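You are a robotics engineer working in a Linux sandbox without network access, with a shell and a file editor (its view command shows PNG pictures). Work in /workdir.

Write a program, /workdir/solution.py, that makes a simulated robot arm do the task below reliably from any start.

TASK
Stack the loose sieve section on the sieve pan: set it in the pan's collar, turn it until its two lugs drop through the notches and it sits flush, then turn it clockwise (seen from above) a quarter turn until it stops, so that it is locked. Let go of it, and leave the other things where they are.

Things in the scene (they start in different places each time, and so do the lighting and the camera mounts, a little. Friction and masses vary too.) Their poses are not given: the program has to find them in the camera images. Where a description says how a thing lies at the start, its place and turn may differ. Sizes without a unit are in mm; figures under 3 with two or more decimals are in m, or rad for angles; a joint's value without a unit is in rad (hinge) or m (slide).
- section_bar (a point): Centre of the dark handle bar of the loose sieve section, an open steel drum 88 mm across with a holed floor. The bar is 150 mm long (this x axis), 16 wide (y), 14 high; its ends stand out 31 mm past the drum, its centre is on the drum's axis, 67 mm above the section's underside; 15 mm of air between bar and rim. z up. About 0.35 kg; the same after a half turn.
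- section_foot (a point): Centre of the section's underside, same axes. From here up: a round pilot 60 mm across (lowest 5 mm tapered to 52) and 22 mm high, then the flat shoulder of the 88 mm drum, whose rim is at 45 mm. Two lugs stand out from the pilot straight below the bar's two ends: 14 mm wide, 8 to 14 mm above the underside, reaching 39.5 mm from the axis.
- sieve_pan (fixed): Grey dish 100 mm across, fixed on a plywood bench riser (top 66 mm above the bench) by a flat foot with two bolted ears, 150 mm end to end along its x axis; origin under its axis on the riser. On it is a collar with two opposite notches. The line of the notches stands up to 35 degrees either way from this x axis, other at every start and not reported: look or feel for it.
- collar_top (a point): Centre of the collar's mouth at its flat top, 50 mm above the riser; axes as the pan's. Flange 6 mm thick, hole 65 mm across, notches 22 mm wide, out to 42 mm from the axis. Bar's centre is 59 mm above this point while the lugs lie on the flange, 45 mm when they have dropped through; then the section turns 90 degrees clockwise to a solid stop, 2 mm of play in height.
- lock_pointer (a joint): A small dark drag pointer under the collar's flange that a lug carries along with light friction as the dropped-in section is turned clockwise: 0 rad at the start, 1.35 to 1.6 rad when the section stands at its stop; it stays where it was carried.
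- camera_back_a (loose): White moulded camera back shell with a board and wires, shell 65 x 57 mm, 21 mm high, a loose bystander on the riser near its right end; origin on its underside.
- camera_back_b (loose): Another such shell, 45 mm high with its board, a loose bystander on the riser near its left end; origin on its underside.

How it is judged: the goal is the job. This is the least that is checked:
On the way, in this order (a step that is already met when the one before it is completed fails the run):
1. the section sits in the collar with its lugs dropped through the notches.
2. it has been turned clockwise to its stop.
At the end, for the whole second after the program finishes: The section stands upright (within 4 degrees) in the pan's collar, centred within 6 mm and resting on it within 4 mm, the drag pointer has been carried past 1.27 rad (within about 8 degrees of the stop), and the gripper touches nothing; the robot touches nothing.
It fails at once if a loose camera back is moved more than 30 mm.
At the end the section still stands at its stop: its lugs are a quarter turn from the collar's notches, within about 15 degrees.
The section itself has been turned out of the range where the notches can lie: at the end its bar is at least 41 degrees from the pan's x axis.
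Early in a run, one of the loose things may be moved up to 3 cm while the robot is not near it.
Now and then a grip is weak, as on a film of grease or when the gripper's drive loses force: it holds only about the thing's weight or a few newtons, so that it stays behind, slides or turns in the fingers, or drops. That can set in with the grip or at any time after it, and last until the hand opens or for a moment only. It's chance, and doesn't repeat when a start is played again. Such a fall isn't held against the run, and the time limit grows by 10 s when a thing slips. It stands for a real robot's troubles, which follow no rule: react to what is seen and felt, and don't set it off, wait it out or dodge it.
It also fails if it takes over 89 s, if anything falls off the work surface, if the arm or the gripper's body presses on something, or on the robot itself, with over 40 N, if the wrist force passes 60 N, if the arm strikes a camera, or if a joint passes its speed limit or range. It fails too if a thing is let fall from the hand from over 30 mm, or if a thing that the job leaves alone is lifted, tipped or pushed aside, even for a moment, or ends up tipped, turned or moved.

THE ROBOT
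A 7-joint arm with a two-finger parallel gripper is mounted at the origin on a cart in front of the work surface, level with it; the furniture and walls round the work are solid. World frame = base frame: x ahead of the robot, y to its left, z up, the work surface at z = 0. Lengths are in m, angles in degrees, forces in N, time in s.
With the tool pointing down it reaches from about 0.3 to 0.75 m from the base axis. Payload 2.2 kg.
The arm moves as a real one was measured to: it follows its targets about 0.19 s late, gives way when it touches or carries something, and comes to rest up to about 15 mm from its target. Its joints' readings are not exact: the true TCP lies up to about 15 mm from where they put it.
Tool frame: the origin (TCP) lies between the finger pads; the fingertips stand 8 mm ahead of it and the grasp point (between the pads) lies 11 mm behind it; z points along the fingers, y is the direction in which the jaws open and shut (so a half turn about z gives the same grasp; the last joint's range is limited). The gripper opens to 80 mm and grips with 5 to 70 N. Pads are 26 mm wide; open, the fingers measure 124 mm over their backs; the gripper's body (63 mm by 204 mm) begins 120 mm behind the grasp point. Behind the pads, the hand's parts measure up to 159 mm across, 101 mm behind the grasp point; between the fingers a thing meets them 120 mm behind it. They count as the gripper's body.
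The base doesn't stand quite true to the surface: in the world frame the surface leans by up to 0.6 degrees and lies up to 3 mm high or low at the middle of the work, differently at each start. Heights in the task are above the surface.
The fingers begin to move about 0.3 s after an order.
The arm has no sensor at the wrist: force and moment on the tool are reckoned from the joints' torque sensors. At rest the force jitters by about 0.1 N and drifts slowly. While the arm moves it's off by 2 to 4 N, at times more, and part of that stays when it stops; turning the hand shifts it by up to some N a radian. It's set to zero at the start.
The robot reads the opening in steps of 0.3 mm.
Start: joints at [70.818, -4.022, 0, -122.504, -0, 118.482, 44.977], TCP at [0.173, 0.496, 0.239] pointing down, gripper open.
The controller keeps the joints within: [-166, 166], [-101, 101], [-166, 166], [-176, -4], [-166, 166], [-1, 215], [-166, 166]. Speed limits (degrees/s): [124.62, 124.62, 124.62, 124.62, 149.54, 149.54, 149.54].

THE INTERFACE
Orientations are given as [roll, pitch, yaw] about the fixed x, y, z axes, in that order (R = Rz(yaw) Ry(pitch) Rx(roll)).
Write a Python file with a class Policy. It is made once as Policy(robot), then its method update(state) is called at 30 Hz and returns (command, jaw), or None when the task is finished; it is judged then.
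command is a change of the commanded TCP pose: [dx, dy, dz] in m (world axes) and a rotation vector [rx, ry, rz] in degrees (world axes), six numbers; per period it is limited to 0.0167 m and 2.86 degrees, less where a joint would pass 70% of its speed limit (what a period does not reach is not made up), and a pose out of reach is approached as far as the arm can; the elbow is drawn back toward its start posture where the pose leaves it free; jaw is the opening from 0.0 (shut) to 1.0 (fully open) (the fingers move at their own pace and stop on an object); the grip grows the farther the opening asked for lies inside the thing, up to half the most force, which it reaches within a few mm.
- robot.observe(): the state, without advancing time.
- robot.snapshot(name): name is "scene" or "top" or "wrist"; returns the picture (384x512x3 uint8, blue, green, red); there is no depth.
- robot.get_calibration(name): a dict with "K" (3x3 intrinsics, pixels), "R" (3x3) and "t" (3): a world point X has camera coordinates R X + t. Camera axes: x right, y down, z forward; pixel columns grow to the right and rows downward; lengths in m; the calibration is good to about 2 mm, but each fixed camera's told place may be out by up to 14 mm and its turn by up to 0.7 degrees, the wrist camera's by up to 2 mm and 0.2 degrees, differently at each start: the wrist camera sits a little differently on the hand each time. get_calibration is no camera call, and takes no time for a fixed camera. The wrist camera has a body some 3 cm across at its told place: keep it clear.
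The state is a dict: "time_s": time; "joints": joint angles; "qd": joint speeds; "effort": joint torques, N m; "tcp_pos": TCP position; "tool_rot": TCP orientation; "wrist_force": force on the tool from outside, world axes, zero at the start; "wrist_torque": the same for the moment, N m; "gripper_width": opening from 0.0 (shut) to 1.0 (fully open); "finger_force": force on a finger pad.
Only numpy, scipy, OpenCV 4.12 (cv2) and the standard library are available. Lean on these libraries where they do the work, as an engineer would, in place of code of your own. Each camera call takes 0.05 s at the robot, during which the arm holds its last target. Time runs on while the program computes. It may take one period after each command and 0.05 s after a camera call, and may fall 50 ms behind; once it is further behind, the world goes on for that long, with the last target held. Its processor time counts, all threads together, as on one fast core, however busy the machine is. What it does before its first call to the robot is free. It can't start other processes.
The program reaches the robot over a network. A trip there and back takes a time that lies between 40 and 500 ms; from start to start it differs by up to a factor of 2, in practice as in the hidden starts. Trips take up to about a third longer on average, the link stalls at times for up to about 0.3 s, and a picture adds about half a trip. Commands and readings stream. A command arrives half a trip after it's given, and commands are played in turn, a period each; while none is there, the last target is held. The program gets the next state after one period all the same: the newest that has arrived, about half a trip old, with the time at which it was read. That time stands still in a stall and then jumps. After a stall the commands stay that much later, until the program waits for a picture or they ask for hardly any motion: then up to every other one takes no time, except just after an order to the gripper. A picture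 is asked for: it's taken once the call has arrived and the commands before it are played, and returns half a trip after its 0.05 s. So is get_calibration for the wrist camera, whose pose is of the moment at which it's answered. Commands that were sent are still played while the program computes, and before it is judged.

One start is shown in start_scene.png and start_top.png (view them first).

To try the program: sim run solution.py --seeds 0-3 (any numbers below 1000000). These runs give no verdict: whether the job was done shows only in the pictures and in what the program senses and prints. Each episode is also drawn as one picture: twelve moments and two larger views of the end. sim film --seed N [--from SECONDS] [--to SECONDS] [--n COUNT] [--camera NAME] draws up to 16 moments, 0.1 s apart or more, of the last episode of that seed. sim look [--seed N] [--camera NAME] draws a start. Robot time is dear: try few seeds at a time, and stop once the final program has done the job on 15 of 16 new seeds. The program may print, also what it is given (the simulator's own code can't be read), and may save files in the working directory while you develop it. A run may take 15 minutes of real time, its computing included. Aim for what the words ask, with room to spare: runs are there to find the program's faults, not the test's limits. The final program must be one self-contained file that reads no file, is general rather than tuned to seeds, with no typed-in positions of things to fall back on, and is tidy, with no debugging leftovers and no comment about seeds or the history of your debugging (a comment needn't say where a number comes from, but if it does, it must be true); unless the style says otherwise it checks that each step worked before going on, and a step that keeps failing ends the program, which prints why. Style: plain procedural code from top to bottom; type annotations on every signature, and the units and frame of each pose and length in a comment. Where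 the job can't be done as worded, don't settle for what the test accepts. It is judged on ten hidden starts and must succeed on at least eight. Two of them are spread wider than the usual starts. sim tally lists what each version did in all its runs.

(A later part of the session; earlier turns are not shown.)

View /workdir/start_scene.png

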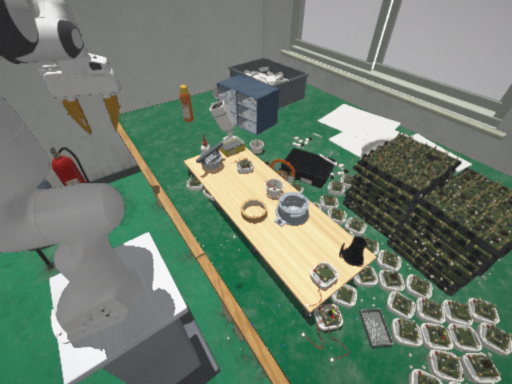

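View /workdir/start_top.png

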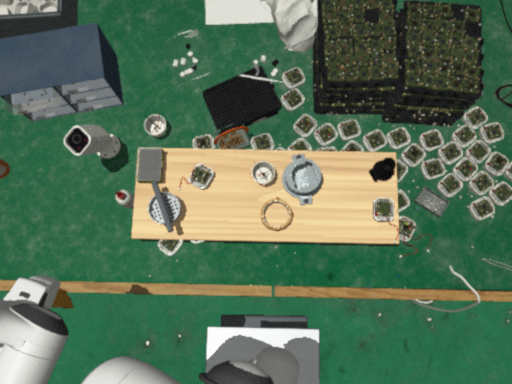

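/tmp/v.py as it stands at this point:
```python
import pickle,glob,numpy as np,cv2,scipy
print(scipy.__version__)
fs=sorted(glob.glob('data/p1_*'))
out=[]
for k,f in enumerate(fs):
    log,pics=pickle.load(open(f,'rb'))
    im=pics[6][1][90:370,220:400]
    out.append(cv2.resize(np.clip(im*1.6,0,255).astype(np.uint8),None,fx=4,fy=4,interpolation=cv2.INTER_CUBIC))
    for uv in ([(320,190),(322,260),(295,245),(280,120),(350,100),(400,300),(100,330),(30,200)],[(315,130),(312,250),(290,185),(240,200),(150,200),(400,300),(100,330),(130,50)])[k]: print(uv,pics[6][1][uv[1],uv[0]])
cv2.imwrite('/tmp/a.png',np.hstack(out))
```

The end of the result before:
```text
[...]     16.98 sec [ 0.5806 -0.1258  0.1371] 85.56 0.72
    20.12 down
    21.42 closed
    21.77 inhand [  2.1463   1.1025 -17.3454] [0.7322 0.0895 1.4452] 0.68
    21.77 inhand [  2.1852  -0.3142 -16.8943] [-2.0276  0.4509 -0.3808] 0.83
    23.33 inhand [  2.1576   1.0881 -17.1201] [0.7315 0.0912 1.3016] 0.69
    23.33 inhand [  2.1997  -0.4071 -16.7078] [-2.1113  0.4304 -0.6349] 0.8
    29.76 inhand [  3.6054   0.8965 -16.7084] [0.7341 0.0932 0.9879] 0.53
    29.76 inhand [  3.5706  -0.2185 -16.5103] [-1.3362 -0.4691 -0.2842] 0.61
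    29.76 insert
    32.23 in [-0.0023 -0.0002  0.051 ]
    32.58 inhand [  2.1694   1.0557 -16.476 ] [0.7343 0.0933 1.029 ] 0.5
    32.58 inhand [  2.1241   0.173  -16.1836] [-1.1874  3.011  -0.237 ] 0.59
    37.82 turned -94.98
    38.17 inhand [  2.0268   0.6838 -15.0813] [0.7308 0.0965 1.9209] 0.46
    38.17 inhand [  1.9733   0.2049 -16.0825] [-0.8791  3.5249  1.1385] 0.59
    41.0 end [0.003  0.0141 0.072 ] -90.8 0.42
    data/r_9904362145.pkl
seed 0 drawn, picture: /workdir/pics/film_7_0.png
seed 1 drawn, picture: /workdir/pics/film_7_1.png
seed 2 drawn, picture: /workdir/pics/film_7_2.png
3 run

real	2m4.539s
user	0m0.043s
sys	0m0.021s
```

```bash
cd /workdir; cat > dev/show.py <<'E'
import pickle,sys,numpy as np,cv2
from scipy.spatial.transform import Rotation as Ro
np.set_printoptions(precision=1,suppress=True,linewidth=220,sign=' ')
L=pickle.load(open(sys.argv[1],'rb')); t0,t1,n=float(sys.argv[2]),float(sys.argv[3]),int(sys.argv[4])
for i,(st,T,o) in enumerate(L['rows']):
    if t0<=st['time_s']<=t1 and i%n==0:
        y=np.degrees(np.arctan2(T[1,0],T[0,0]))
        print(f"{st['time_s']:.2f} T",T[:3,3]*1000,'e',(st['tcp_pos']-T[:3,3])*1000,f"y {y:.1f} {st['tool_rot'][2]:.1f} F",st['wrist_force'],'M',np.round(st['wrist_torque']*100),f"w {st['gripper_width']*80:.1f} f {st['finger_force']:.1f} t7 {st['effort'][6]:.2f} qd {abs(st['qd']).max():.1f}")
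ims=[p[1].copy() for p in L['pics']]
for im,p in zip(ims,L['pics']): cv2.putText(im,f"{p[2]['time_s']:.1f}",(5,20),0,0.7,(0,255,255),2)
ims+= [ims[0]*0]*(-len(ims)%4)
cv2.imwrite('/tmp/a.png',np.vstack([np.hstack(ims[i:i+4]) for i in range(0,len(ims),4)]))
E
python3 dev/show.py data/r_9904362145.pkl 13.9 42 6
```

View /tmp/a.png

```text
14.09 T [ 565.7 -129.8  228.4] e [-3.1 -1.4  4.1] y 82.8 83.4 F [ 0.5 -1.5 -0.8] M [-3. 11. -9.] w 80.1 f 0.0 t7 0.28 qd 0.3
14.29 T [ 573.1 -129.2  200. ] e [-10.5  -2.   32.5] y 84.1 83.4 F [ 0.5 -1.3 -1.1] M [-4. 11. -8.] w 80.1 f 0.0 t7 0.33 qd 0.2
14.49 T [ 579.9 -128.7  173.6] e [-17.9  -1.7  55. ] y 85.3 83.5 F [ 1.2 -1.1  1.6] M [-6.  1. -6.] w 80.1 f 0.0 t7 -0.03 qd 5.4
14.69 T [ 581.1 -128.6  169.2] e [-14.1  -0.6  39.2] y 85.5 83.8 F [ 0.2 -0.9  0.2] M [-4.  3. -7.] w 64.3 f 0.0 t7 -0.47 qd 16.5
14.89 T [ 581.1 -128.6  169.2] e [-6.2 -0.1  8.9] y 85.5 84.5 F [ 1.3 -0.1 -0.6] M [-8. -5. -1.] w 46.0 f 0.0 t7 -0.40 qd 14.4
15.09 T [ 581.1 -128.6  169.2] e [-4.2 -0.3 -4.6] y 85.5 84.8 F [-1.4  1.3 -0.2] M [-14. -13.   7.] w 43.9 f 0.0 t7 -0.33 qd 1.8
15.29 T [ 581.1 -128.6  169.2] e [-3.7 -0.7 -4.6] y 85.5 84.8 F [-0.6  0.1  0.4] M [-10.  -8.   2.] w 43.9 f 0.0 t7 -0.38 qd 1.5
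15.49 T [ 584.7 -127.9  173.8] e [-7.1 -1.2 -9.2] y 86.2 84.8 F [-0.1  0.8  1.9] M [-15. -18.   6.] w 43.9 f 0.0 t7 -0.31 qd 1.4
15.69 T [ 584.7 -127.9  173.8] e [-6.9 -1.  -9.2] y 86.2 84.8 F [-0.5  0.1  1.1] M [ -9. -13.  -1.] w 43.9 f 0.0 t7 -0.44 qd 1.9
15.89 T [ 584.7 -127.9  173.8] e [-3.8 -1.9 -7.4] y 86.2 85.4 F [-0.1  1.2  0.7] M [-16.  -8.  10.] w 43.9 f 0.0 t7 -0.28 qd 2.0
16.09 T [ 584.4 -126.4  175.9] e [-2.9 -3.8 -8.5] y 86.2 85.6 F [-0.9  0.4  1.4] M [-13. -17.   1.] w 43.9 f 0.0 t7 -0.38 qd 1.2
16.29 T [ 584.4 -126.4  175.9] e [-2.9 -3.5 -8.5] y 86.2 85.6 F [ 0.3 -0.5  0.5] M [-9. -5. -3.] w 43.9 f 0.0 t7 -0.45 qd 1.1
16.49 T [ 584.4 -126.4  175.9] e [-2.4 -2.8 -7.5] y 86.2 85.6 F [ 1.1 -0.5  0.2] M [-8.  2. -2.] w 43.9 f 0.0 t7 -0.42 qd 1.2
17.05 T [ 584.4 -126.3  173.4] e [-2.  -2.7 -3.7] y 86.2 85.6 F [-0.3 -1.3 -1.2] M [ -3.   8. -10.] w 43.9 f 0.0 t7 -0.48 qd 0.3
17.25 T [ 584.3 -125.4  157.9] e [-1.8 -3.6 11.7] y 86.2 85.6 F [-0.3 -1.2 -1.3] M [-4.  9. -9.] w 43.9 f 0.0 t7 -0.50 qd 0.1
17.45 T [ 584.1 -124.2  138.5] e [-1.6 -4.5 31.1] y 86.2 85.6 F [-0.  -0.6 -1.7] M [-5. 17. -4.] w 43.9 f 0.0 t7 -0.44 qd 1.5
17.65 T [ 584.  -123.6  127.1] e [-1.4 -4.3 35.3] y 86.3 85.7 F [ 0.9  0.5  1.2] M [-12.  -1.   6.] w 43.9 f 0.0 t7 -0.30 qd 10.4
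17.85 T [ 584.  -123.6  126.8] e [-2.4 -3.1 16.4] y 86.3 85.8 F [ 0.5 -0.9  1. ] M [-8. -6. -6.] w 43.9 f 0.0 t7 -0.41 qd 12.1
18.05 T [ 584.  -123.6  126.8] e [-2.8 -2.3  0.8] y 86.3 85.9 F [ 0.5 -0.3  0.4] M [-10.  -5.  -3.] w 43.9 f 0.0 t7 -0.35 qd 4.2
18.25 T [ 583.5 -123.5  124.2] e [-1.9 -2.5  1. ] y 86.1 85.9 F [ 0.8  0.9  2.2] M [-17. -15.   7.] w 43.9 f 0.0 t7 -0.25 qd 0.6
18.45 T [ 583.1 -123.4  121.7] e [-1.2 -2.6  3.6] y 85.9 85.9 F [ 0.1  1.2  2.1] M [-17. -16.  10.] w 43.9 f 0.0 t7 -0.22 qd 0.5
18.65 T [ 583.1 -123.4  121.7] e [-1.3 -2.6  3.2] y 85.9 85.9 F [ 0.6  0.1  1.7] M [-12.  -9.   2.] w 43.9 f 0.0 t7 -0.18 qd 1.6
18.85 T [ 582.9 -123.3  120.8] e [-1.2 -2.7  3.1] y 85.9 85.9 F [-0.1  1.1  2.3] M [-14.   7.   9.] w 43.9 f 0.9 t7 -0.09 qd 0.4
19.05 T [ 582.1 -123.1  118. ] e [-0.5 -2.9  5.9] y 85.6 85.8 F [-0.5  1.3  2.1] M [-12.   6.   9.] w 43.9 f 0.9 t7 -0.09 qd 0.4
19.25 T [ 582.1 -123.1  118. ] e [-0.6 -2.9  5.8] y 85.6 85.8 F [-0.2  1.5  2.6] M [-14.  -3.  10.] w 43.9 f 1.1 t7 0.08 qd 0.4
19.45 T [ 582.1 -123.1  118. ] e [-0.5 -2.9  5.7] y 85.6 85.8 F [ 0.2  1.3  3.2] M [-14.   7.  11.] w 43.9 f 1.3 t7 0.09 qd 0.3
19.65 T [ 581.2 -122.9  114.4] e [ 0.4 -3.2  9.2] y 85.4 85.8 F [-0.2  1.4  3. ] M [-15.   3.  10.] w 43.9 f 1.4 t7 0.10 qd 0.3
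19.85 T [ 581.2 -122.9  114.4] e [ 0.3 -3.1  9.1] y 85.4 85.8 F [-0.3  1.   3.4] M [-16.  -0.   9.] w 43.9 f 1.6 t7 0.15 qd 0.5
20.05 T [ 581.2 -122.9  114.4] e [ 0.4 -3.1  9. ] y 85.4 85.8 F [ 0.1  1.2  3.9] M [-16.  14.  11.] w 43.9 f 2.1 t7 0.24 qd 0.2
20.25 T [ 581.2 -122.9  114.4] e [ 0.4 -3.1  9. ] y 85.4 85.8 F [-0.1  1.4  3.8] M [-15.  14.  11.] w 43.9 f 2.1 t7 0.22 qd 0.2
20.45 T [ 581.2 -122.9  114.4] e [ 0.4 -3.1  9. ] y 85.4 85.8 F [-0.2  1.2  3.6] M [-16.  14.  11.] w 43.9 f 2.1 t7 0.22 qd 0.3
20.65 T [ 581.2 -122.9  114.4] e [ 0.5 -3.1  9. ] y 85.4 85.8 F [ 0.9  1.7  3. ] M [-16. -17.  14.] w 43.4 f 2.0 t7 0.27 qd 2.3
20.85 T [ 581.2 -122.9  114.4] e [ 3.  -3.2  8.8] y 85.4 85.9 F [-2.7 -0.6  6.9] M [ 3. 58. -6.] w 25.8 f 4.0 t7 0.07 qd 0.6
21.05 T [ 581.2 -122.9  114.4] e [ 2.8 -3.6  8.8] y 85.4 85.8 F [-0.3  1.1  5.7] M [-9. 11.  9.] w 13.5 f 36.2 t7 0.20 qd 0.2
21.25 T [ 581.2 -122.9  114.4] e [ 2.8 -3.6  8.8] y 85.4 85.8 F [-0.4  0.7  5.9] M [-17.  17.  10.] w 13.5 f 36.2 t7 0.20 qd 0.2
21.81 T [ 581.2 -122.9  116.4] e [ 2.8 -3.6  6.8] y 85.4 85.8 F [-0.4  0.9  6. ] M [-17.  16.   9.] w 13.5 f 36.2 t7 0.22 qd 0.1
22.01 T [ 581.2 -122.9  139.8] e [  2.8  -3.6 -16.6] y 85.4 85.8 F [-0.2  0.4  6.1] M [-16.  18.   8.] w 13.5 f 36.2 t7 0.18 qd 0.1
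22.21 T [ 581.2 -122.9  172.2] e [  2.9  -3.6 -48.9] y 85.4 85.8 F [ 0.8  0.6  2.1] M [-27. -18.   9.] w 13.5 f 36.1 t7 0.19 qd 0.1
22.41 T [ 581.2 -122.9  191.9] e [  1.7  -2.9 -66.2] y 85.4 85.8 F [ 0.1 -2.1 -4.7] M [ -6.  14. -14.] w 13.5 f 36.1 t7 0.04 qd 11.0
22.61 T [ 581.2 -122.9  192.4] e [  2.2  -2.6 -42.5] y 85.4 85.9 F [ 0.7  0.  -4.9] M [-13.  19.   1.] w 13.5 f 36.1 t7 0.21 qd 19.9
22.81 T [ 581.2 -122.9  192.4] e [  3.   -2.6 -13.7] y 85.4 85.9 F [ 0.3  0.6 -1.9] M [-15.   4.   5.] w 13.5 f 36.1 t7 0.25 qd 8.4
23.37 T [ 580.7 -121.1  192.4] e [ 1.7 -3.9 -8.2] y 85.8 85.9 F [-0.3 -0.1 -1.5] M [-15.  -6.  -2.] w 13.5 f 36.1 t7 0.17 qd 0.1
23.57 T [573.8 -97.2 192. ] e [  8.6 -27.8  -7.8] y 92.3 85.9 F [-0.3 -0.7 -1.7] M [-14.  -8.  -3.] w 13.5 f 36.1 t7 0.16 qd 0.0
23.77 T [560.9 -52.9 191.3] e [ 21.7 -70.1  -7.1] y 104.2 86.1 F [-1.5 -2.1 -1.2] M [-24. -12. -14.] w 13.5 f 36.1 t7 -0.66 qd 3.7
23.97 T [ 544.9    2.4  190.4] e [  36.6 -106.    -8.9] y 119.0 90.9 F [ 1.2 -2.7 -4.7] M [-26.   7. -12.] w 13.5 f 36.1 t7 -0.68 qd 24.9
24.17 T [ 528.5   59.3  189.5] e [  43.  -120.1  -10.1] y 134.3 101.5 F [ 0.7 -1.1 -2.4] M [-27. -18.  -4.] w 13.5 f 36.1 t7 -0.58 qd 39.0
24.37 T [ 514.3  108.4  188.7] e [  40.8 -110.7   -8.3] y 147.5 115.7 F [ 0.5 -0.  -2.1] M [-15. -21.  -1.] w 13.5 f 36.1 t7 -0.51 qd 44.2
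24.57 T [ 505.1  140.1  188.1] e [ 31.8 -86.6  -7.2] y 156.0 129.6 F [-0.6  0.6 -2. ] M [ -4. -21.   3.] w 13.5 f 36.1 t7 -0.48 qd 38.5
24.77 T [ 503.1  147.   186. ] e [ 17.9 -49.   -5.6] y 157.9 142.4 F [-0.2  1.  -3. ] M [-11. -16.   5.] w 13.5 f 36.1 t7 -0.36 qd 35.2
24.97 T [ 503.1  147.   175. ] e [  5.2 -11.8   4.7] y 157.9 152.3 F [-0.9  2.3 -3.1] M [  3. -13.   5.] w 13.5 f 36.1 t7 -0.30 qd 20.2
25.17 T [ 503.1  147.   175. ] e [-0.1  2.7  3.9] y 157.9 156.4 F [ 0.6  2.  -3.6] M [ -7. -11.   0.] w 13.5 f 36.1 t7 -0.39 qd 5.8
25.37 T [ 503.1  147.   175. ] e [-1.5  0.3 -2.4] y 157.9 156.9 F [-0.3  1.6 -2. ] M [-11. -22.   7.] w 13.5 f 36.1 t7 -0.30 qd 5.3
25.57 T [ 503.1  147.   175. ] e [-2.7 -1.9 -5.5] y 157.9 157.0 F [-1.   1.8 -0.5] M [ -4. -29.  12.] w 13.5 f 36.1 t7 -0.28 qd 3.6
25.77 T [ 503.1  147.   175. ] e [-2.6 -1.3 -5.5] y 157.9 157.0 F [-0.4  1.6 -1.7] M [ -8. -24.  10.] w 13.5 f 36.1 t7 -0.31 qd 3.7
25.97 T [ 503.1  147.   175. ] e [-2.6 -1.1 -5.5] y 157.9 157.1 F [-0.2  1.6 -1.4] M [ -6. -25.   6.] w 13.5 f 36.1 t7 -0.33 qd 3.3
26.17 T [ 503.1  147.   175. ] e [-2.6 -1.2 -5.5] y 157.9 157.1 F [ 0.5  1.  -1.6] M [ -4. -24.   1.] w 13.5 f 36.1 t7 -0.37 qd 3.0
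26.37 T [ 503.1  147.   175. ] e [-2.5 -1.2 -5.5] y 157.9 157.1 F [-0.1  1.  -1.9] M [ -6. -23.   4.] w 13.5 f 36.1 t7 -0.36 qd 2.8
26.57 T [ 503.1  147.   175. ] e [-2.5 -1.2 -5.5] y 157.9 157.1 F [-0.1  0.5 -2. ] M [ -6. -22.   3.] w 13.5 f 36.1 t7 -0.35 qd 2.6
26.77 T [ 503.1  147.   175. ] e [-2.5 -1.2 -5.5] y 157.9 157.1 F [-0.2  0.4 -1.7] M [ -5. -23.   2.] w 13.5 f 36.1 t7 -0.33 qd 2.4
26.97 T [ 503.1  147.   175. ] e [-2.5 -1.2 -5.5] y 157.9 157.1 F [-0.3  0.5 -1.7] M [ -4. -24.   3.] w 13.5 f 36.1 t7 -0.35 qd 2.2
27.17 T [ 505.1  145.3  186.2] e [ -4.5   0.4 -16.7] y 158.9 157.1 F [-0.3  0.3 -1.7] M [ -4. -23.   4.] w 13.5 f 36.1 t7 -0.33 qd 2.1
27.37 T [ 505.1  145.3  186.2] e [ -4.5   0.5 -16.7] y 158.9 157.1 F [-1.   1.1 -1.8] M [ -8. -24.   8.] w 13.5 f 36.1 t7 -0.33 qd 2.0
27.57 T [ 505.1  145.3  186.2] e [ -3.5   0.5 -13.8] y 158.9 157.7 F [ 0.1  1.2 -3.9] M [-22. -12.   4.] w 13.5 f 36.1 t7 -0.36 qd 2.6
27.77 T [ 505.1  145.3  186.2] e [ -2.5   0.6 -10.8] y 158.9 157.9 F [-0.5  2.3 -3. ] M [-22. -17.  13.] w 13.5 f 36.1 t7 -0.28 qd 1.7
27.97 T [ 505.1  145.3  186.2] e [ -2.5   0.7 -10.6] y 158.9 157.9 F [-0.5  2.5 -3. ] M [-22. -15.  12.] w 13.5 f 36.1 t7 -0.27 qd 1.6
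28.17 T [ 505.1  143.9  190. ] e [ -2.5   2.1 -14.3] y 159.0 157.9 F [-0.1  2.8 -3.2] M [-22. -16.  11.] w 13.5 f 36.1 t7 -0.28 qd 1.4
28.37 T [ 505.1  143.4  191.3] e [ -2.5   2.6 -15.6] y 159.1 157.9 F [-0.1  2.1 -3. ] M [-20. -15.  11.] w 13.5 f 36.1 t7 -0.32 qd 1.3
28.57 T [ 505.1  143.4  191.3] e [ -2.3   2.6 -15. ] y 159.1 157.9 F [ 0.1  1.2 -3.7] M [-20. -11.   4.] w 13.5 f 36.1 t7 -0.34 qd 1.3
28.77 T [ 504.6  142.5  192.4] e [ -1.    3.6 -13.5] y 159.1 158.0 F [-0.5  1.6 -2.4] M [-16. -15.   9.] w 13.5 f 36.1 t7 -0.30 qd 1.2
28.97 T [ 504.2  141.5  193.4] e [ -0.4   4.6 -14. ] y 159.2 158.0 F [ 0.   2.  -2.4] M [-16. -13.   7.] w 13.5 f 36.1 t7 -0.33 qd 1.1
29.17 T [ 504.2  141.5  193.4] e [ -0.3   4.2 -13.9] y 159.2 158.1 F [-0.3  0.9 -2.5] M [-10. -13.   4.] w 13.5 f 36.1 t7 -0.31 qd 2.3
29.37 T [ 504.2  141.5  193.4] e [  0.2   3.3 -13.2] y 159.2 158.2 F [-1.9  2.5 -3. ] M [-21. -19.  22.] w 13.5 f 36.1 t7 -0.10 qd 0.9
29.96 T [ 504.2  141.5  191.9] e [  0.2   3.2 -11.5] y 159.2 158.2 F [-2.5  1.5 -2.6] M [-13. -24.  22.] w 13.5 f 36.1 t7 -0.09 qd 0.1
30.16 T [ 504.3  141.4  188.5] e [ 0.1  3.2 -8.1] y 159.2 158.2 F [-2.3  1.8 -2.5] M [-15. -21.  22.] w 13.5 f 36.1 t7 -0.12 qd 0.4
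30.36 T [ 504.5  141.4  183.8] e [-0.1  3.2 -3.3] y 159.2 158.2 F [-2.3  1.9 -2.3] M [-12. -23.  21.] w 13.5 f 36.1 t7 -0.09 qd 0.7
30.56 T [ 504.7  141.4  178.1] e [-0.2  3.1  2.3] y 159.2 158.2 F [-2.1  1.7 -2.8] M [-17. -21.  21.] w 13.5 f 36.1 t7 -0.08 qd 0.7
30.76 T [ 504.9  141.3  172.1] e [-0.8  2.8  7.5] y 159.2 158.2 F [-0.9  2.9 -2. ] M [-14. -21.  17.] w 13.5 f 36.1 t7 -0.13 qd 1.0
30.96 T [ 505.1  141.2  166.3] e [-3.2  2.   8.9] y 159.2 158.2 F [-1.1  1.6 -2.4] M [-11. -21.  12.] w 13.5 f 36.1 t7 -0.18 qd 2.4
31.16 T [ 505.3  141.2  161. ] e [-4.8  1.5  8.3] y 159.2 158.2 F [-0.7  1.6 -2.3] M [-10. -22.  10.] w 13.5 f 36.1 t7 -0.20 qd 3.5
31.36 T [ 505.5  141.2  156.9] e [-4.7  1.5  6.4] y 159.2 158.2 F [ 0.1  1.8 -3.1] M [-13. -16.   6.] w 13.5 f 36.1 t7 -0.22 qd 4.0
31.56 T [ 505.6  141.1  154.4] e [-4.8  1.7  3.5] y 159.2 158.3 F [-1.6  2.9 -3.2] M [-16. -19.  20.] w 13.5 f 36.1 t7 -0.06 qd 3.4
31.76 T [ 505.6  141.1  153.9] e [-4.7  1.8 -0.4] y 159.2 158.3 F [-1.6  2.4 -1.8] M [ -1. -22.  19.] w 13.5 f 36.1 t7 -0.10 qd 2.5
31.96 T [ 505.6  141.1  153.9] e [-4.   2.3 -0.7] y 159.2 158.3 F [-2.1  3.1 -0.8] M [-6. -6. 18.] w 13.5 f 36.2 t7 -0.08 qd 0.4
32.16 T [ 505.6  141.1  153.9] e [-4.   2.4 -0.7] y 159.2 158.3 F [-2.   3.1 -0.9] M [-10.  -6.  19.] w 13.5 f 36.2 t7 -0.07 qd 0.4
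32.72 T [ 505.5  141.1  153.9] e [-3.9  2.4 -0.7] y 158.1 158.3 F [-2.3  3.  -0.9] M [-8. -6. 19.] w 13.5 f 36.2 t7 -0.06 qd 0.1
32.92 T [ 505.3  141.1  153.9] e [-3.7  2.3 -0.7] y 154.3 158.3 F [-2.7  3.  -0.7] M [-6. -5. 21.] w 13.5 f 36.2 t7 0.02 qd 0.1
33.12 T [ 505.   141.2  153.9] e [-3.2  2.2 -0.7] y 148.2 158.1 F [-2.5  3.3 -1.3] M [19. -8. 21.] w 13.5 f 36.2 t7 0.69 qd 6.1
33.32 T [ 504.5  141.2  153.9] e [-2.4  2.3 -0.8] y 140.4 155.1 F [-0.7  3.  -0.4] M [ 15. -11.  11.] w 13.5 f 36.2 t7 0.56 qd 22.3
33.52 T [ 504.   141.2  153.9] e [-1.8  2.1 -0.9] y 131.4 149.7 F [-1.2  2.8 -0.5] M [  7. -14.  18.] w 13.5 f 36.2 t7 0.63 qd 32.7
33.72 T [ 503.5  141.3  154. ] e [-1.2  2.5 -0.9] y 121.7 142.3 F [-2.   2.2  0.8] M [ 22.   9.  14.] w 13.5 f 36.2 t7 0.60 qd 41.0
33.92 T [ 502.9  141.3  154. ] e [-1.7  4.4 -0.9] y 111.8 133.8 F [-4.2 -0.1  3.7] M [   6.  120.    7.] w 13.5 f 36.3 t7 0.51 qd 46.6
34.12 T [ 502.4  141.3  154. ] e [-1.7  3.6 -0.9] y 102.4 124.3 F [-3.9 -0.2  3.6] M [-17. 108.  10.] w 13.5 f 36.3 t7 0.56 qd 48.1
34.32 T [ 501.9  141.4  154. ] e [-1.4  2.8 -0.8] y 93.9 114.5 F [-3.3  0.9  5. ] M [  10.  141.   13.] w 13.5 f 36.3 t7 0.56 qd 48.5
34.52 T [ 501.5  141.4  154.1] e [-2.3  3.5 -0.7] y 86.9 105.1 F [-3.5  0.9  3.7] M [-21. 119.  23.] w 13.5 f 36.3 t7 0.60 qd 45.3
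34.72 T [ 501.2  141.4  154.1] e [-1.8  2.2 -0.6] y 81.9 96.4 F [-3.  -1.5  3. ] M [-12. 119.   3.] w 13.5 f 36.3 t7 0.44 qd 39.9
34.92 T [ 501.1  141.4  154.1] e [-2.6  3.1 -0.5] y 79.4 89.3 F [-4.3 -0.8  4. ] M [   9.  144.    5.] w 13.5 f 36.4 t7 0.42 qd 32.4
35.12 T [ 501.1  141.4  154.1] e [-3.1  3.  -0.4] y 79.0 83.9 F [-4.2 -0.3  3.2] M [ -1. 139.  12.] w 13.5 f 36.4 t7 0.46 qd 20.9
35.32 T [ 501.1  141.4  154.1] e [-3.1  2.6 -0.4] y 78.2 81.0 F [-2.3 -0.3  3.6] M [ -1. 139.  13.] w 13.5 f 36.4 t7 0.49 qd 7.9
35.52 T [ 501.   141.5  154.1] e [-3.1  2.5 -0.4] y 76.7 80.0 F [-3.9 -1.6  3.6] M [   4.  136.    1.] w 13.5 f 36.4 t7 0.40 qd 3.6
35.72 T [ 501.   141.5  154.1] e [-3.   2.4 -0.4] y 74.9 79.2 F [-2.7 -0.9  3.1] M [ -1. 142.  12.] w 13.5 f 36.4 t7 0.51 qd 5.5
35.92 T [ 500.9  141.6  154.1] e [-3.   2.2 -0.4] y 72.7 77.8 F [-3.  -1.1  3.1] M [   0.  140.    7.] w 13.5 f 36.4 t7 0.48 qd 7.8
36.12 T [ 500.8  141.7  154.1] e [-3.   2.1 -0.4] y 70.4 76.0 F [-4.9 -0.1  4. ] M [ -7. 124.  11.] w 13.5 f 36.4 t7 0.52 qd 9.7
36.32 T [ 500.8  141.7  154.1] e [-2.9  1.9 -0.4] y 68.1 73.9 F [-4.1 -0.3  3.7] M [ -3. 128.  13.] w 13.5 f 36.4 t7 0.52 qd 11.0
36.52 T [ 500.7  141.8  154.1] e [-3.1  2.1 -0.4] y 65.9 71.7 F [-4.3 -1.1  3.9] M [   9.  135.    8.] w 13.5 f 36.4 t7 0.47 qd 11.6
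36.72 T [ 500.7  141.9  154.1] e [-3.5  2.6 -0.4] y 63.9 69.5 F [-3.1 -0.7  5. ] M [  17.  146.   17.] w 13.5 f 36.4 t7 0.55 qd 11.1
36.92 T [ 500.6  141.9  154.1] e [-4.2  3.3 -0.3] y 62.4 67.5 F [-4.9 -1.   4.6] M [  23.  171.   24.] w 13.5 f 36.6 t7 0.65 qd 9.9
37.12 T [ 500.6  141.9  154.1] e [-5.1  3.8 -0.3] y 61.5 65.8 F [-4.9  1.1  5. ] M [  18.  182.   45.] w 13.8 f 36.7 t7 0.82 qd 8.4
37.32 T [ 500.6  142.   154.1] e [-5.8  3.9 -0.3] y 61.2 64.4 F [-6.1 -0.   5.7] M [  21.  189.   43.] w 13.8 f 36.9 t7 0.81 qd 6.0
37.52 T [ 500.6  142.   154.1] e [-6.3  4.  -0.3] y 61.2 63.5 F [-6.2 -0.7  5.5] M [  23.  199.   42.] w 13.8 f 37.0 t7 0.78 qd 3.2
37.72 T [ 500.6  142.   154.1] e [-6.5  4.  -0.3] y 61.2 63.1 F [-5.5 -1.2  6.3] M [  22.  191.   44.] w 13.8 f 37.0 t7 0.82 qd 0.5
38.27 T [ 500.6  142.   154.1] e [-6.5  4.  -0.3] y 61.2 63.1 F [-5.3 -1.2  6.4] M [  24.  192.   44.] w 13.8 f 37.1 t7 0.84 qd 0.0
38.48 T [ 500.6  142.   154.1] e [-6.5  4.  -0.3] y 61.2 63.1 F [-5.4 -1.4  6.3] M [  23.  192.   44.] w 13.8 f 37.1 t7 0.83 qd 0.0
38.67 T [ 500.6  142.   154.1] e [-6.5  4.  -0.3] y 61.2 63.1 F [-5.4 -1.4  6.4] M [  21.  191.   44.] w 13.8 f 37.1 t7 0.85 qd 0.0
38.88 T [ 500.6  142.   154.1] e [-4.6  1.8 -0.1] y 61.2 62.1 F [ 0.3 -0.7  0.5] M [-7. -4. -3.] w 29.3 f 0.0 t7 0.35 qd 1.7
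39.08 T [ 500.6  142.   154.1] e [-3.8  0.8  0.1] y 61.2 61.8 F [-0.5  0.3 -0.7] M [-3.  5.  1.] w 43.4 f 0.0 t7 0.40 qd 0.5
39.27 T [ 500.6  142.   154.1] e [-3.7  0.8  0.1] y 61.2 61.8 F [-0.6 -0.  -0.9] M [ 0.  4. -3.] w 43.9 f 0.0 t7 0.36 qd 0.1
39.48 T [ 500.6  142.   161.9] e [-3.7  0.8 -7.7] y 61.2 61.8 F [-0.7 -0.5 -0.9] M [ 3.  6. -5.] w 43.9 f 0.0 t7 0.35 qd 0.0
39.67 T [ 500.6  142.   193. ] e [ -3.7   0.8 -38.8] y 61.2 61.8 F [-0.4 -0.7 -1.1] M [ 2.  5. -7.] w 43.9 f 0.0 t7 0.32 qd 0.0
39.88 T [ 500.6  142.   227.7] e [ -2.3   1.2 -71.9] y 61.2 61.8 F [-0.6 -0.3 -2. ] M [-1. 15. -4.] w 43.9 f 0.0 t7 0.34 qd 3.1
40.08 T [ 500.6  142.   244.1] e [  2.2   2.5 -67.7] y 61.2 61.8 F [ 0.3 -0.8 -1.1] M [-0.  7. -5.] w 43.9 f 0.0 t7 0.32 qd 22.9
40.27 T [ 500.6  142.   244.1] e [  4.    2.9 -29.9] y 61.2 61.8 F [-0.  -0.1 -0.8] M [-0. 11. -1.] w 43.9 f 0.0 t7 0.33 qd 23.0
40.48 T [ 500.6  142.   244.1] e [ 3.3  2.7 -5.2] y 61.2 61.8 F [-1.3 -1.   0.6] M [  0.   3. -11.] w 43.9 f 0.0 t7 0.23 qd 5.9
```

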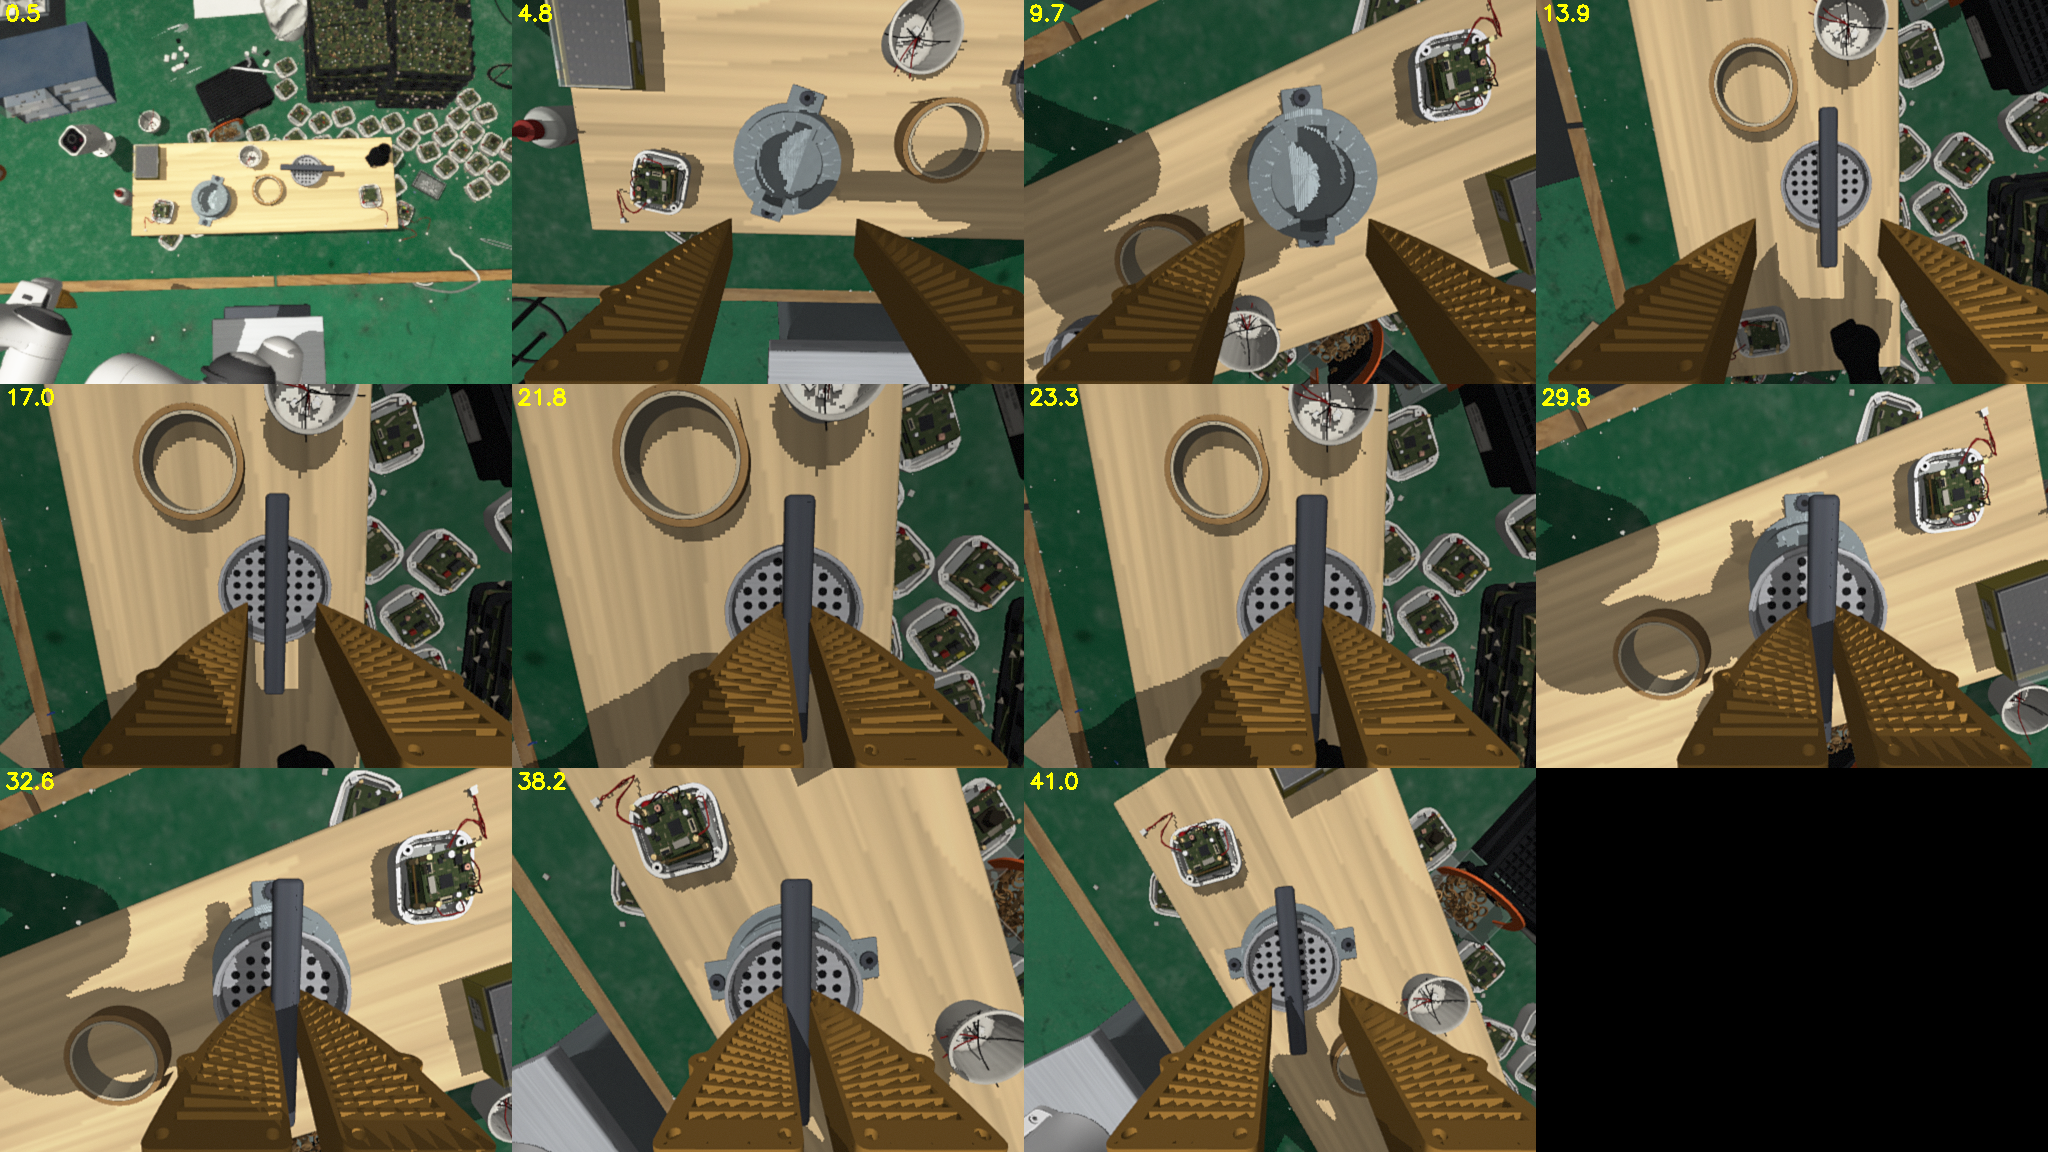

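```bash
cd /workdir; cat > /tmp/h.py <<'E'
import pickle,glob,sys
sys.path.insert(0,'dev')
exec(open('dev/vis.py').read()+open('dev/mot.py').read())
from scipy.optimize import least_squares
np.set_printoptions(precision=4,suppress=True,linewidth=200)
for f in sorted(glob.glob('data/r_*')):
    L=pickle.load(open(f,'rb')); obs=[]
    s=[a for t,a in L['say'] if a[0]=='sec'][0]; sec=make_pose(s[1],s[2])
    for n,im,st,c in L['pics'][3:6]:
        tool=tool_pose(st); v=make_view(im,L['lens']@np.linalg.inv(tool)); mask_fingers(v,tool,st['gripper_width']*.08)
        p,m=fit_shape(v,SECTION,sec,True)
        g=cv2.GaussianBlur(v.light,(0,0),1.2)-cv2.GaussianBlur(v.light,(0,0),3)
        pk=np.argwhere((g==cv2.erode(g,np.ones((7,7))))&(g<-0.25)&(v.finger==0))
        uv=[]
        for y,x in pk:
            if 4<y<380 and 4<x<508:
                a=g[y,x-1:x+2]; b=g[y-1:y+2,x]; uv.append((x+(a[0]-a[2])/2/(a[0]-2*a[1]+a[2]),y+(b[0]-b[2])/2/(b[0]-2*b[1]+b[2])))
        uv=np.array(uv)
        M=v.matrix@p; H=np.c_[M[:,0],M[:,1],M[:,3]-0.04*M[:,2]]; q=np.c_[uv,np.ones(len(uv))]@np.linalg.inv(H).T; q=q[:,:2]/q[:,2:]
        k=np.linalg.norm(q,axis=1)<0.037; q=q[k]; uv=uv[k]; ij=np.round(q/0.0105)
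        r=least_squares(lambda x:(project(v,p,np.c_[ij*x[0],np.full(len(ij),x[1])]+[0,x[2],0])-uv).ravel(),[0.0105,-0.04,0],loss='cauchy',f_scale=0.3,x_scale=.001)
        print(len(q),r.x*1000,np.median(abs(r.fun)),p[:3,3],p[:2,2]*57,m)
        obs.append((v,ij,uv))
    def res(x):
        P=shifted(sec,x[:6]*[1,1,1,1000,1000,1000])
        return np.concatenate([(project(v,P,np.c_[ij*x[6],np.full(len(ij),-0.04)])-uv).ravel() for v,ij,uv in obs[:2]])
    r=least_squares(res,[0]*6+[0.0105],loss='cauchy',f_scale=.5,x_scale=.001); print('  joint',r.x*1000,np.median(abs(r.fun)))
print(sorted(set(map(tuple,np.abs(obs[1][1]).astype(int).tolist()))))
E
python3 /tmp/h.py
```

```text
27 [ 10.4609 -41.5074   0.3216] 0.07387926587719562 [ 0.5862 -0.2049  0.1443] [-2.2566  1.8035] 0.8816780111370369
26 [ 10.5107 -41.0069   0.6788] 0.145089038246212 [ 0.5862 -0.2036  0.1418] [-1.5958  1.6419] 0.7353931106990785
9 [ 10.4007 -41.3861  -0.314 ] 0.7358323674719571 [ 0.5877 -0.2044  0.1444] [-1.7773  1.7935] 0.8227848101265823
  joint [ 0.5336  0.5006  1.6392 -0.8801 -1.5748  0.3287 10.4421] 0.23766232505259666
20 [ 10.5126 -41.3078   0.1599] 0.04826244043547945 [0.6041 0.1274 0.1413] [-2.118   0.0022] 0.8551219658884471
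23 [ 10.4434 -39.8082   0.8937] 0.23325604722754179 [0.6033 0.129  0.1384] [-2.0815 -0.0146] 0.7937604984626747
10 [ 10.2278 -42.2263   1.0003] 0.7296277224838548 [0.6023 0.1307 0.1407] [-2.084   0.0375] 0.8482880983892047
  joint [-3.49    3.7624 13.7546  2.5908 -0.3791  0.4225 10.0418] 0.25424092327192227
23 [ 10.4321 -41.8723   0.0212] 0.05214482861933334 [ 0.5807 -0.1281  0.1411] [-2.0043 -0.0457] 0.9411764705882353
26 [ 10.4664 -40.9949   0.2206] 0.12195295689799934 [ 0.5805 -0.1257  0.1395] [-1.8926 -0.2199] 0.7873171640022729
12 [ 10.407  -42.7862  -0.4542] 0.96807993925853 [ 0.5833 -0.1242  0.1403] [-3.1622  0.4685] 0.7668190652347473
  joint [-0.6059  5.9098  8.2486 -0.2255 -1.5356  0.0793 10.098 ] 0.24243607998451466
[(0, 1), (0, 2), (0, 3), (1, 1), (1, 2), (1, 3), (2, 1), (2, 2), (3, 1)]
```

```bash
cd /workdir; cat > /tmp/h2.py <<'E'
exec(open('/tmp/h.py').read().split('for f in')[0])
HOLES=np.array([(i*.0105,j*.0105,-0.041) for i in range(-3,4) for j in range(-3,4) if i*i+j*j<=10])
for f in sorted(glob.glob('data/r_*')):
    L=pickle.load(open(f,'rb')); out=[]
    for n,im,st,c in L['pics'][5:10]:
        tool=tool_pose(st); v=make_view(im,L['lens']@np.linalg.inv(tool)); mask_fingers(v,tool,st['gripper_width']*.08)
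        p=tool@make_pose([0,0,-0.014],roll=180)
        g=cv2.GaussianBlur(v.light,(0,0),1.5)-cv2.GaussianBlur(v.light,(0,0),4)
        pk=np.argwhere((g==cv2.erode(g,np.ones((7,7))))&(g<-0.25)&(v.finger==0))
        uv=[]
        for y,x in pk:
            if 4<y<380 and 4<x<508:
                a=g[y,x-1:x+2]; b=g[y-1:y+2,x]; uv.append((x+(a[0]-a[2])/2/(a[0]-2*a[1]+a[2]),y+(b[0]-b[2])/2/(b[0]-2*b[1]+b[2])))
        uv=np.array(uv); px=project(v,p,HOLES); d=np.linalg.norm(px[:,None]-uv,axis=2); k=(d.min(1)<6)&(abs(HOLES[:,1])>0.005)
        r=least_squares(lambda x:(project(v,p@make_pose(x[:3]/1000,x[3]),HOLES[k])-uv[d.argmin(1)[k]]).ravel(),[0,0,0,0],loss='cauchy',f_scale=.3)
        print(k.sum(),r.x,np.median(abs(r.fun)))
        o=cv2.resize(im,None,fx=3,fy=3,interpolation=cv2.INTER_CUBIC)
        P=p@make_pose(r.x[:3]/1000,r.x[3])
        for q in np.r_[project(v,P,HOLES),project(v,P,outline(v,SECTION,P)[0])]: cv2.circle(o,((q+.5)*3-.5).round().astype(int),1,(0,0,255))
        out.append(o[300:1000,620:1100])
    print()
cv2.imwrite('/tmp/a.png',np.hstack(out[:4]))
E
python3 /tmp/h2.py
```

View /tmp/a.png

```text
9 [-1.625  -1.2331  1.6753 -0.3561] 0.11568871899156363
9 [-1.5333 -1.1366  1.597  -0.1064] 0.10473403467453579
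9 [-1.8384 -1.0955  0.8083 -0.221 ] 0.11760837912400746
9 [-1.6234 -1.1925  1.1664 -0.2185] 0.10021356916742263
9 [-1.4986 -1.0063  1.5012  1.1385] 0.0817232745963139

11 [ 1.6171  0.8985  0.0516 -0.1476] 0.12213557308390932
11 [ 1.6     1.0334  0.108  -0.1339] 0.11841081129763609
12 [1.6264 0.9976 0.083  0.0789] 0.2034971623444477
11 [ 2.0356  0.8517  0.4793 -0.0926] 0.15867245529780405
12 [2.9487 0.7968 0.3753 1.6264] 0.10827874669067228

11 [ 1.5312 -1.104  -0.422  -0.2467] 0.10678508173937473
11 [ 1.6007 -0.968  -0.3389 -0.1957] 0.12078881443939338
11 [ 1.9577 -0.9133  0.5956 -0.3222] 0.42688743781597793
11 [ 1.8533 -0.9084  0.5275 -0.4047] 0.2260739320360159
11 [ 2.1522 -0.9927  0.0875  1.2262] 0.1571785194176556
```

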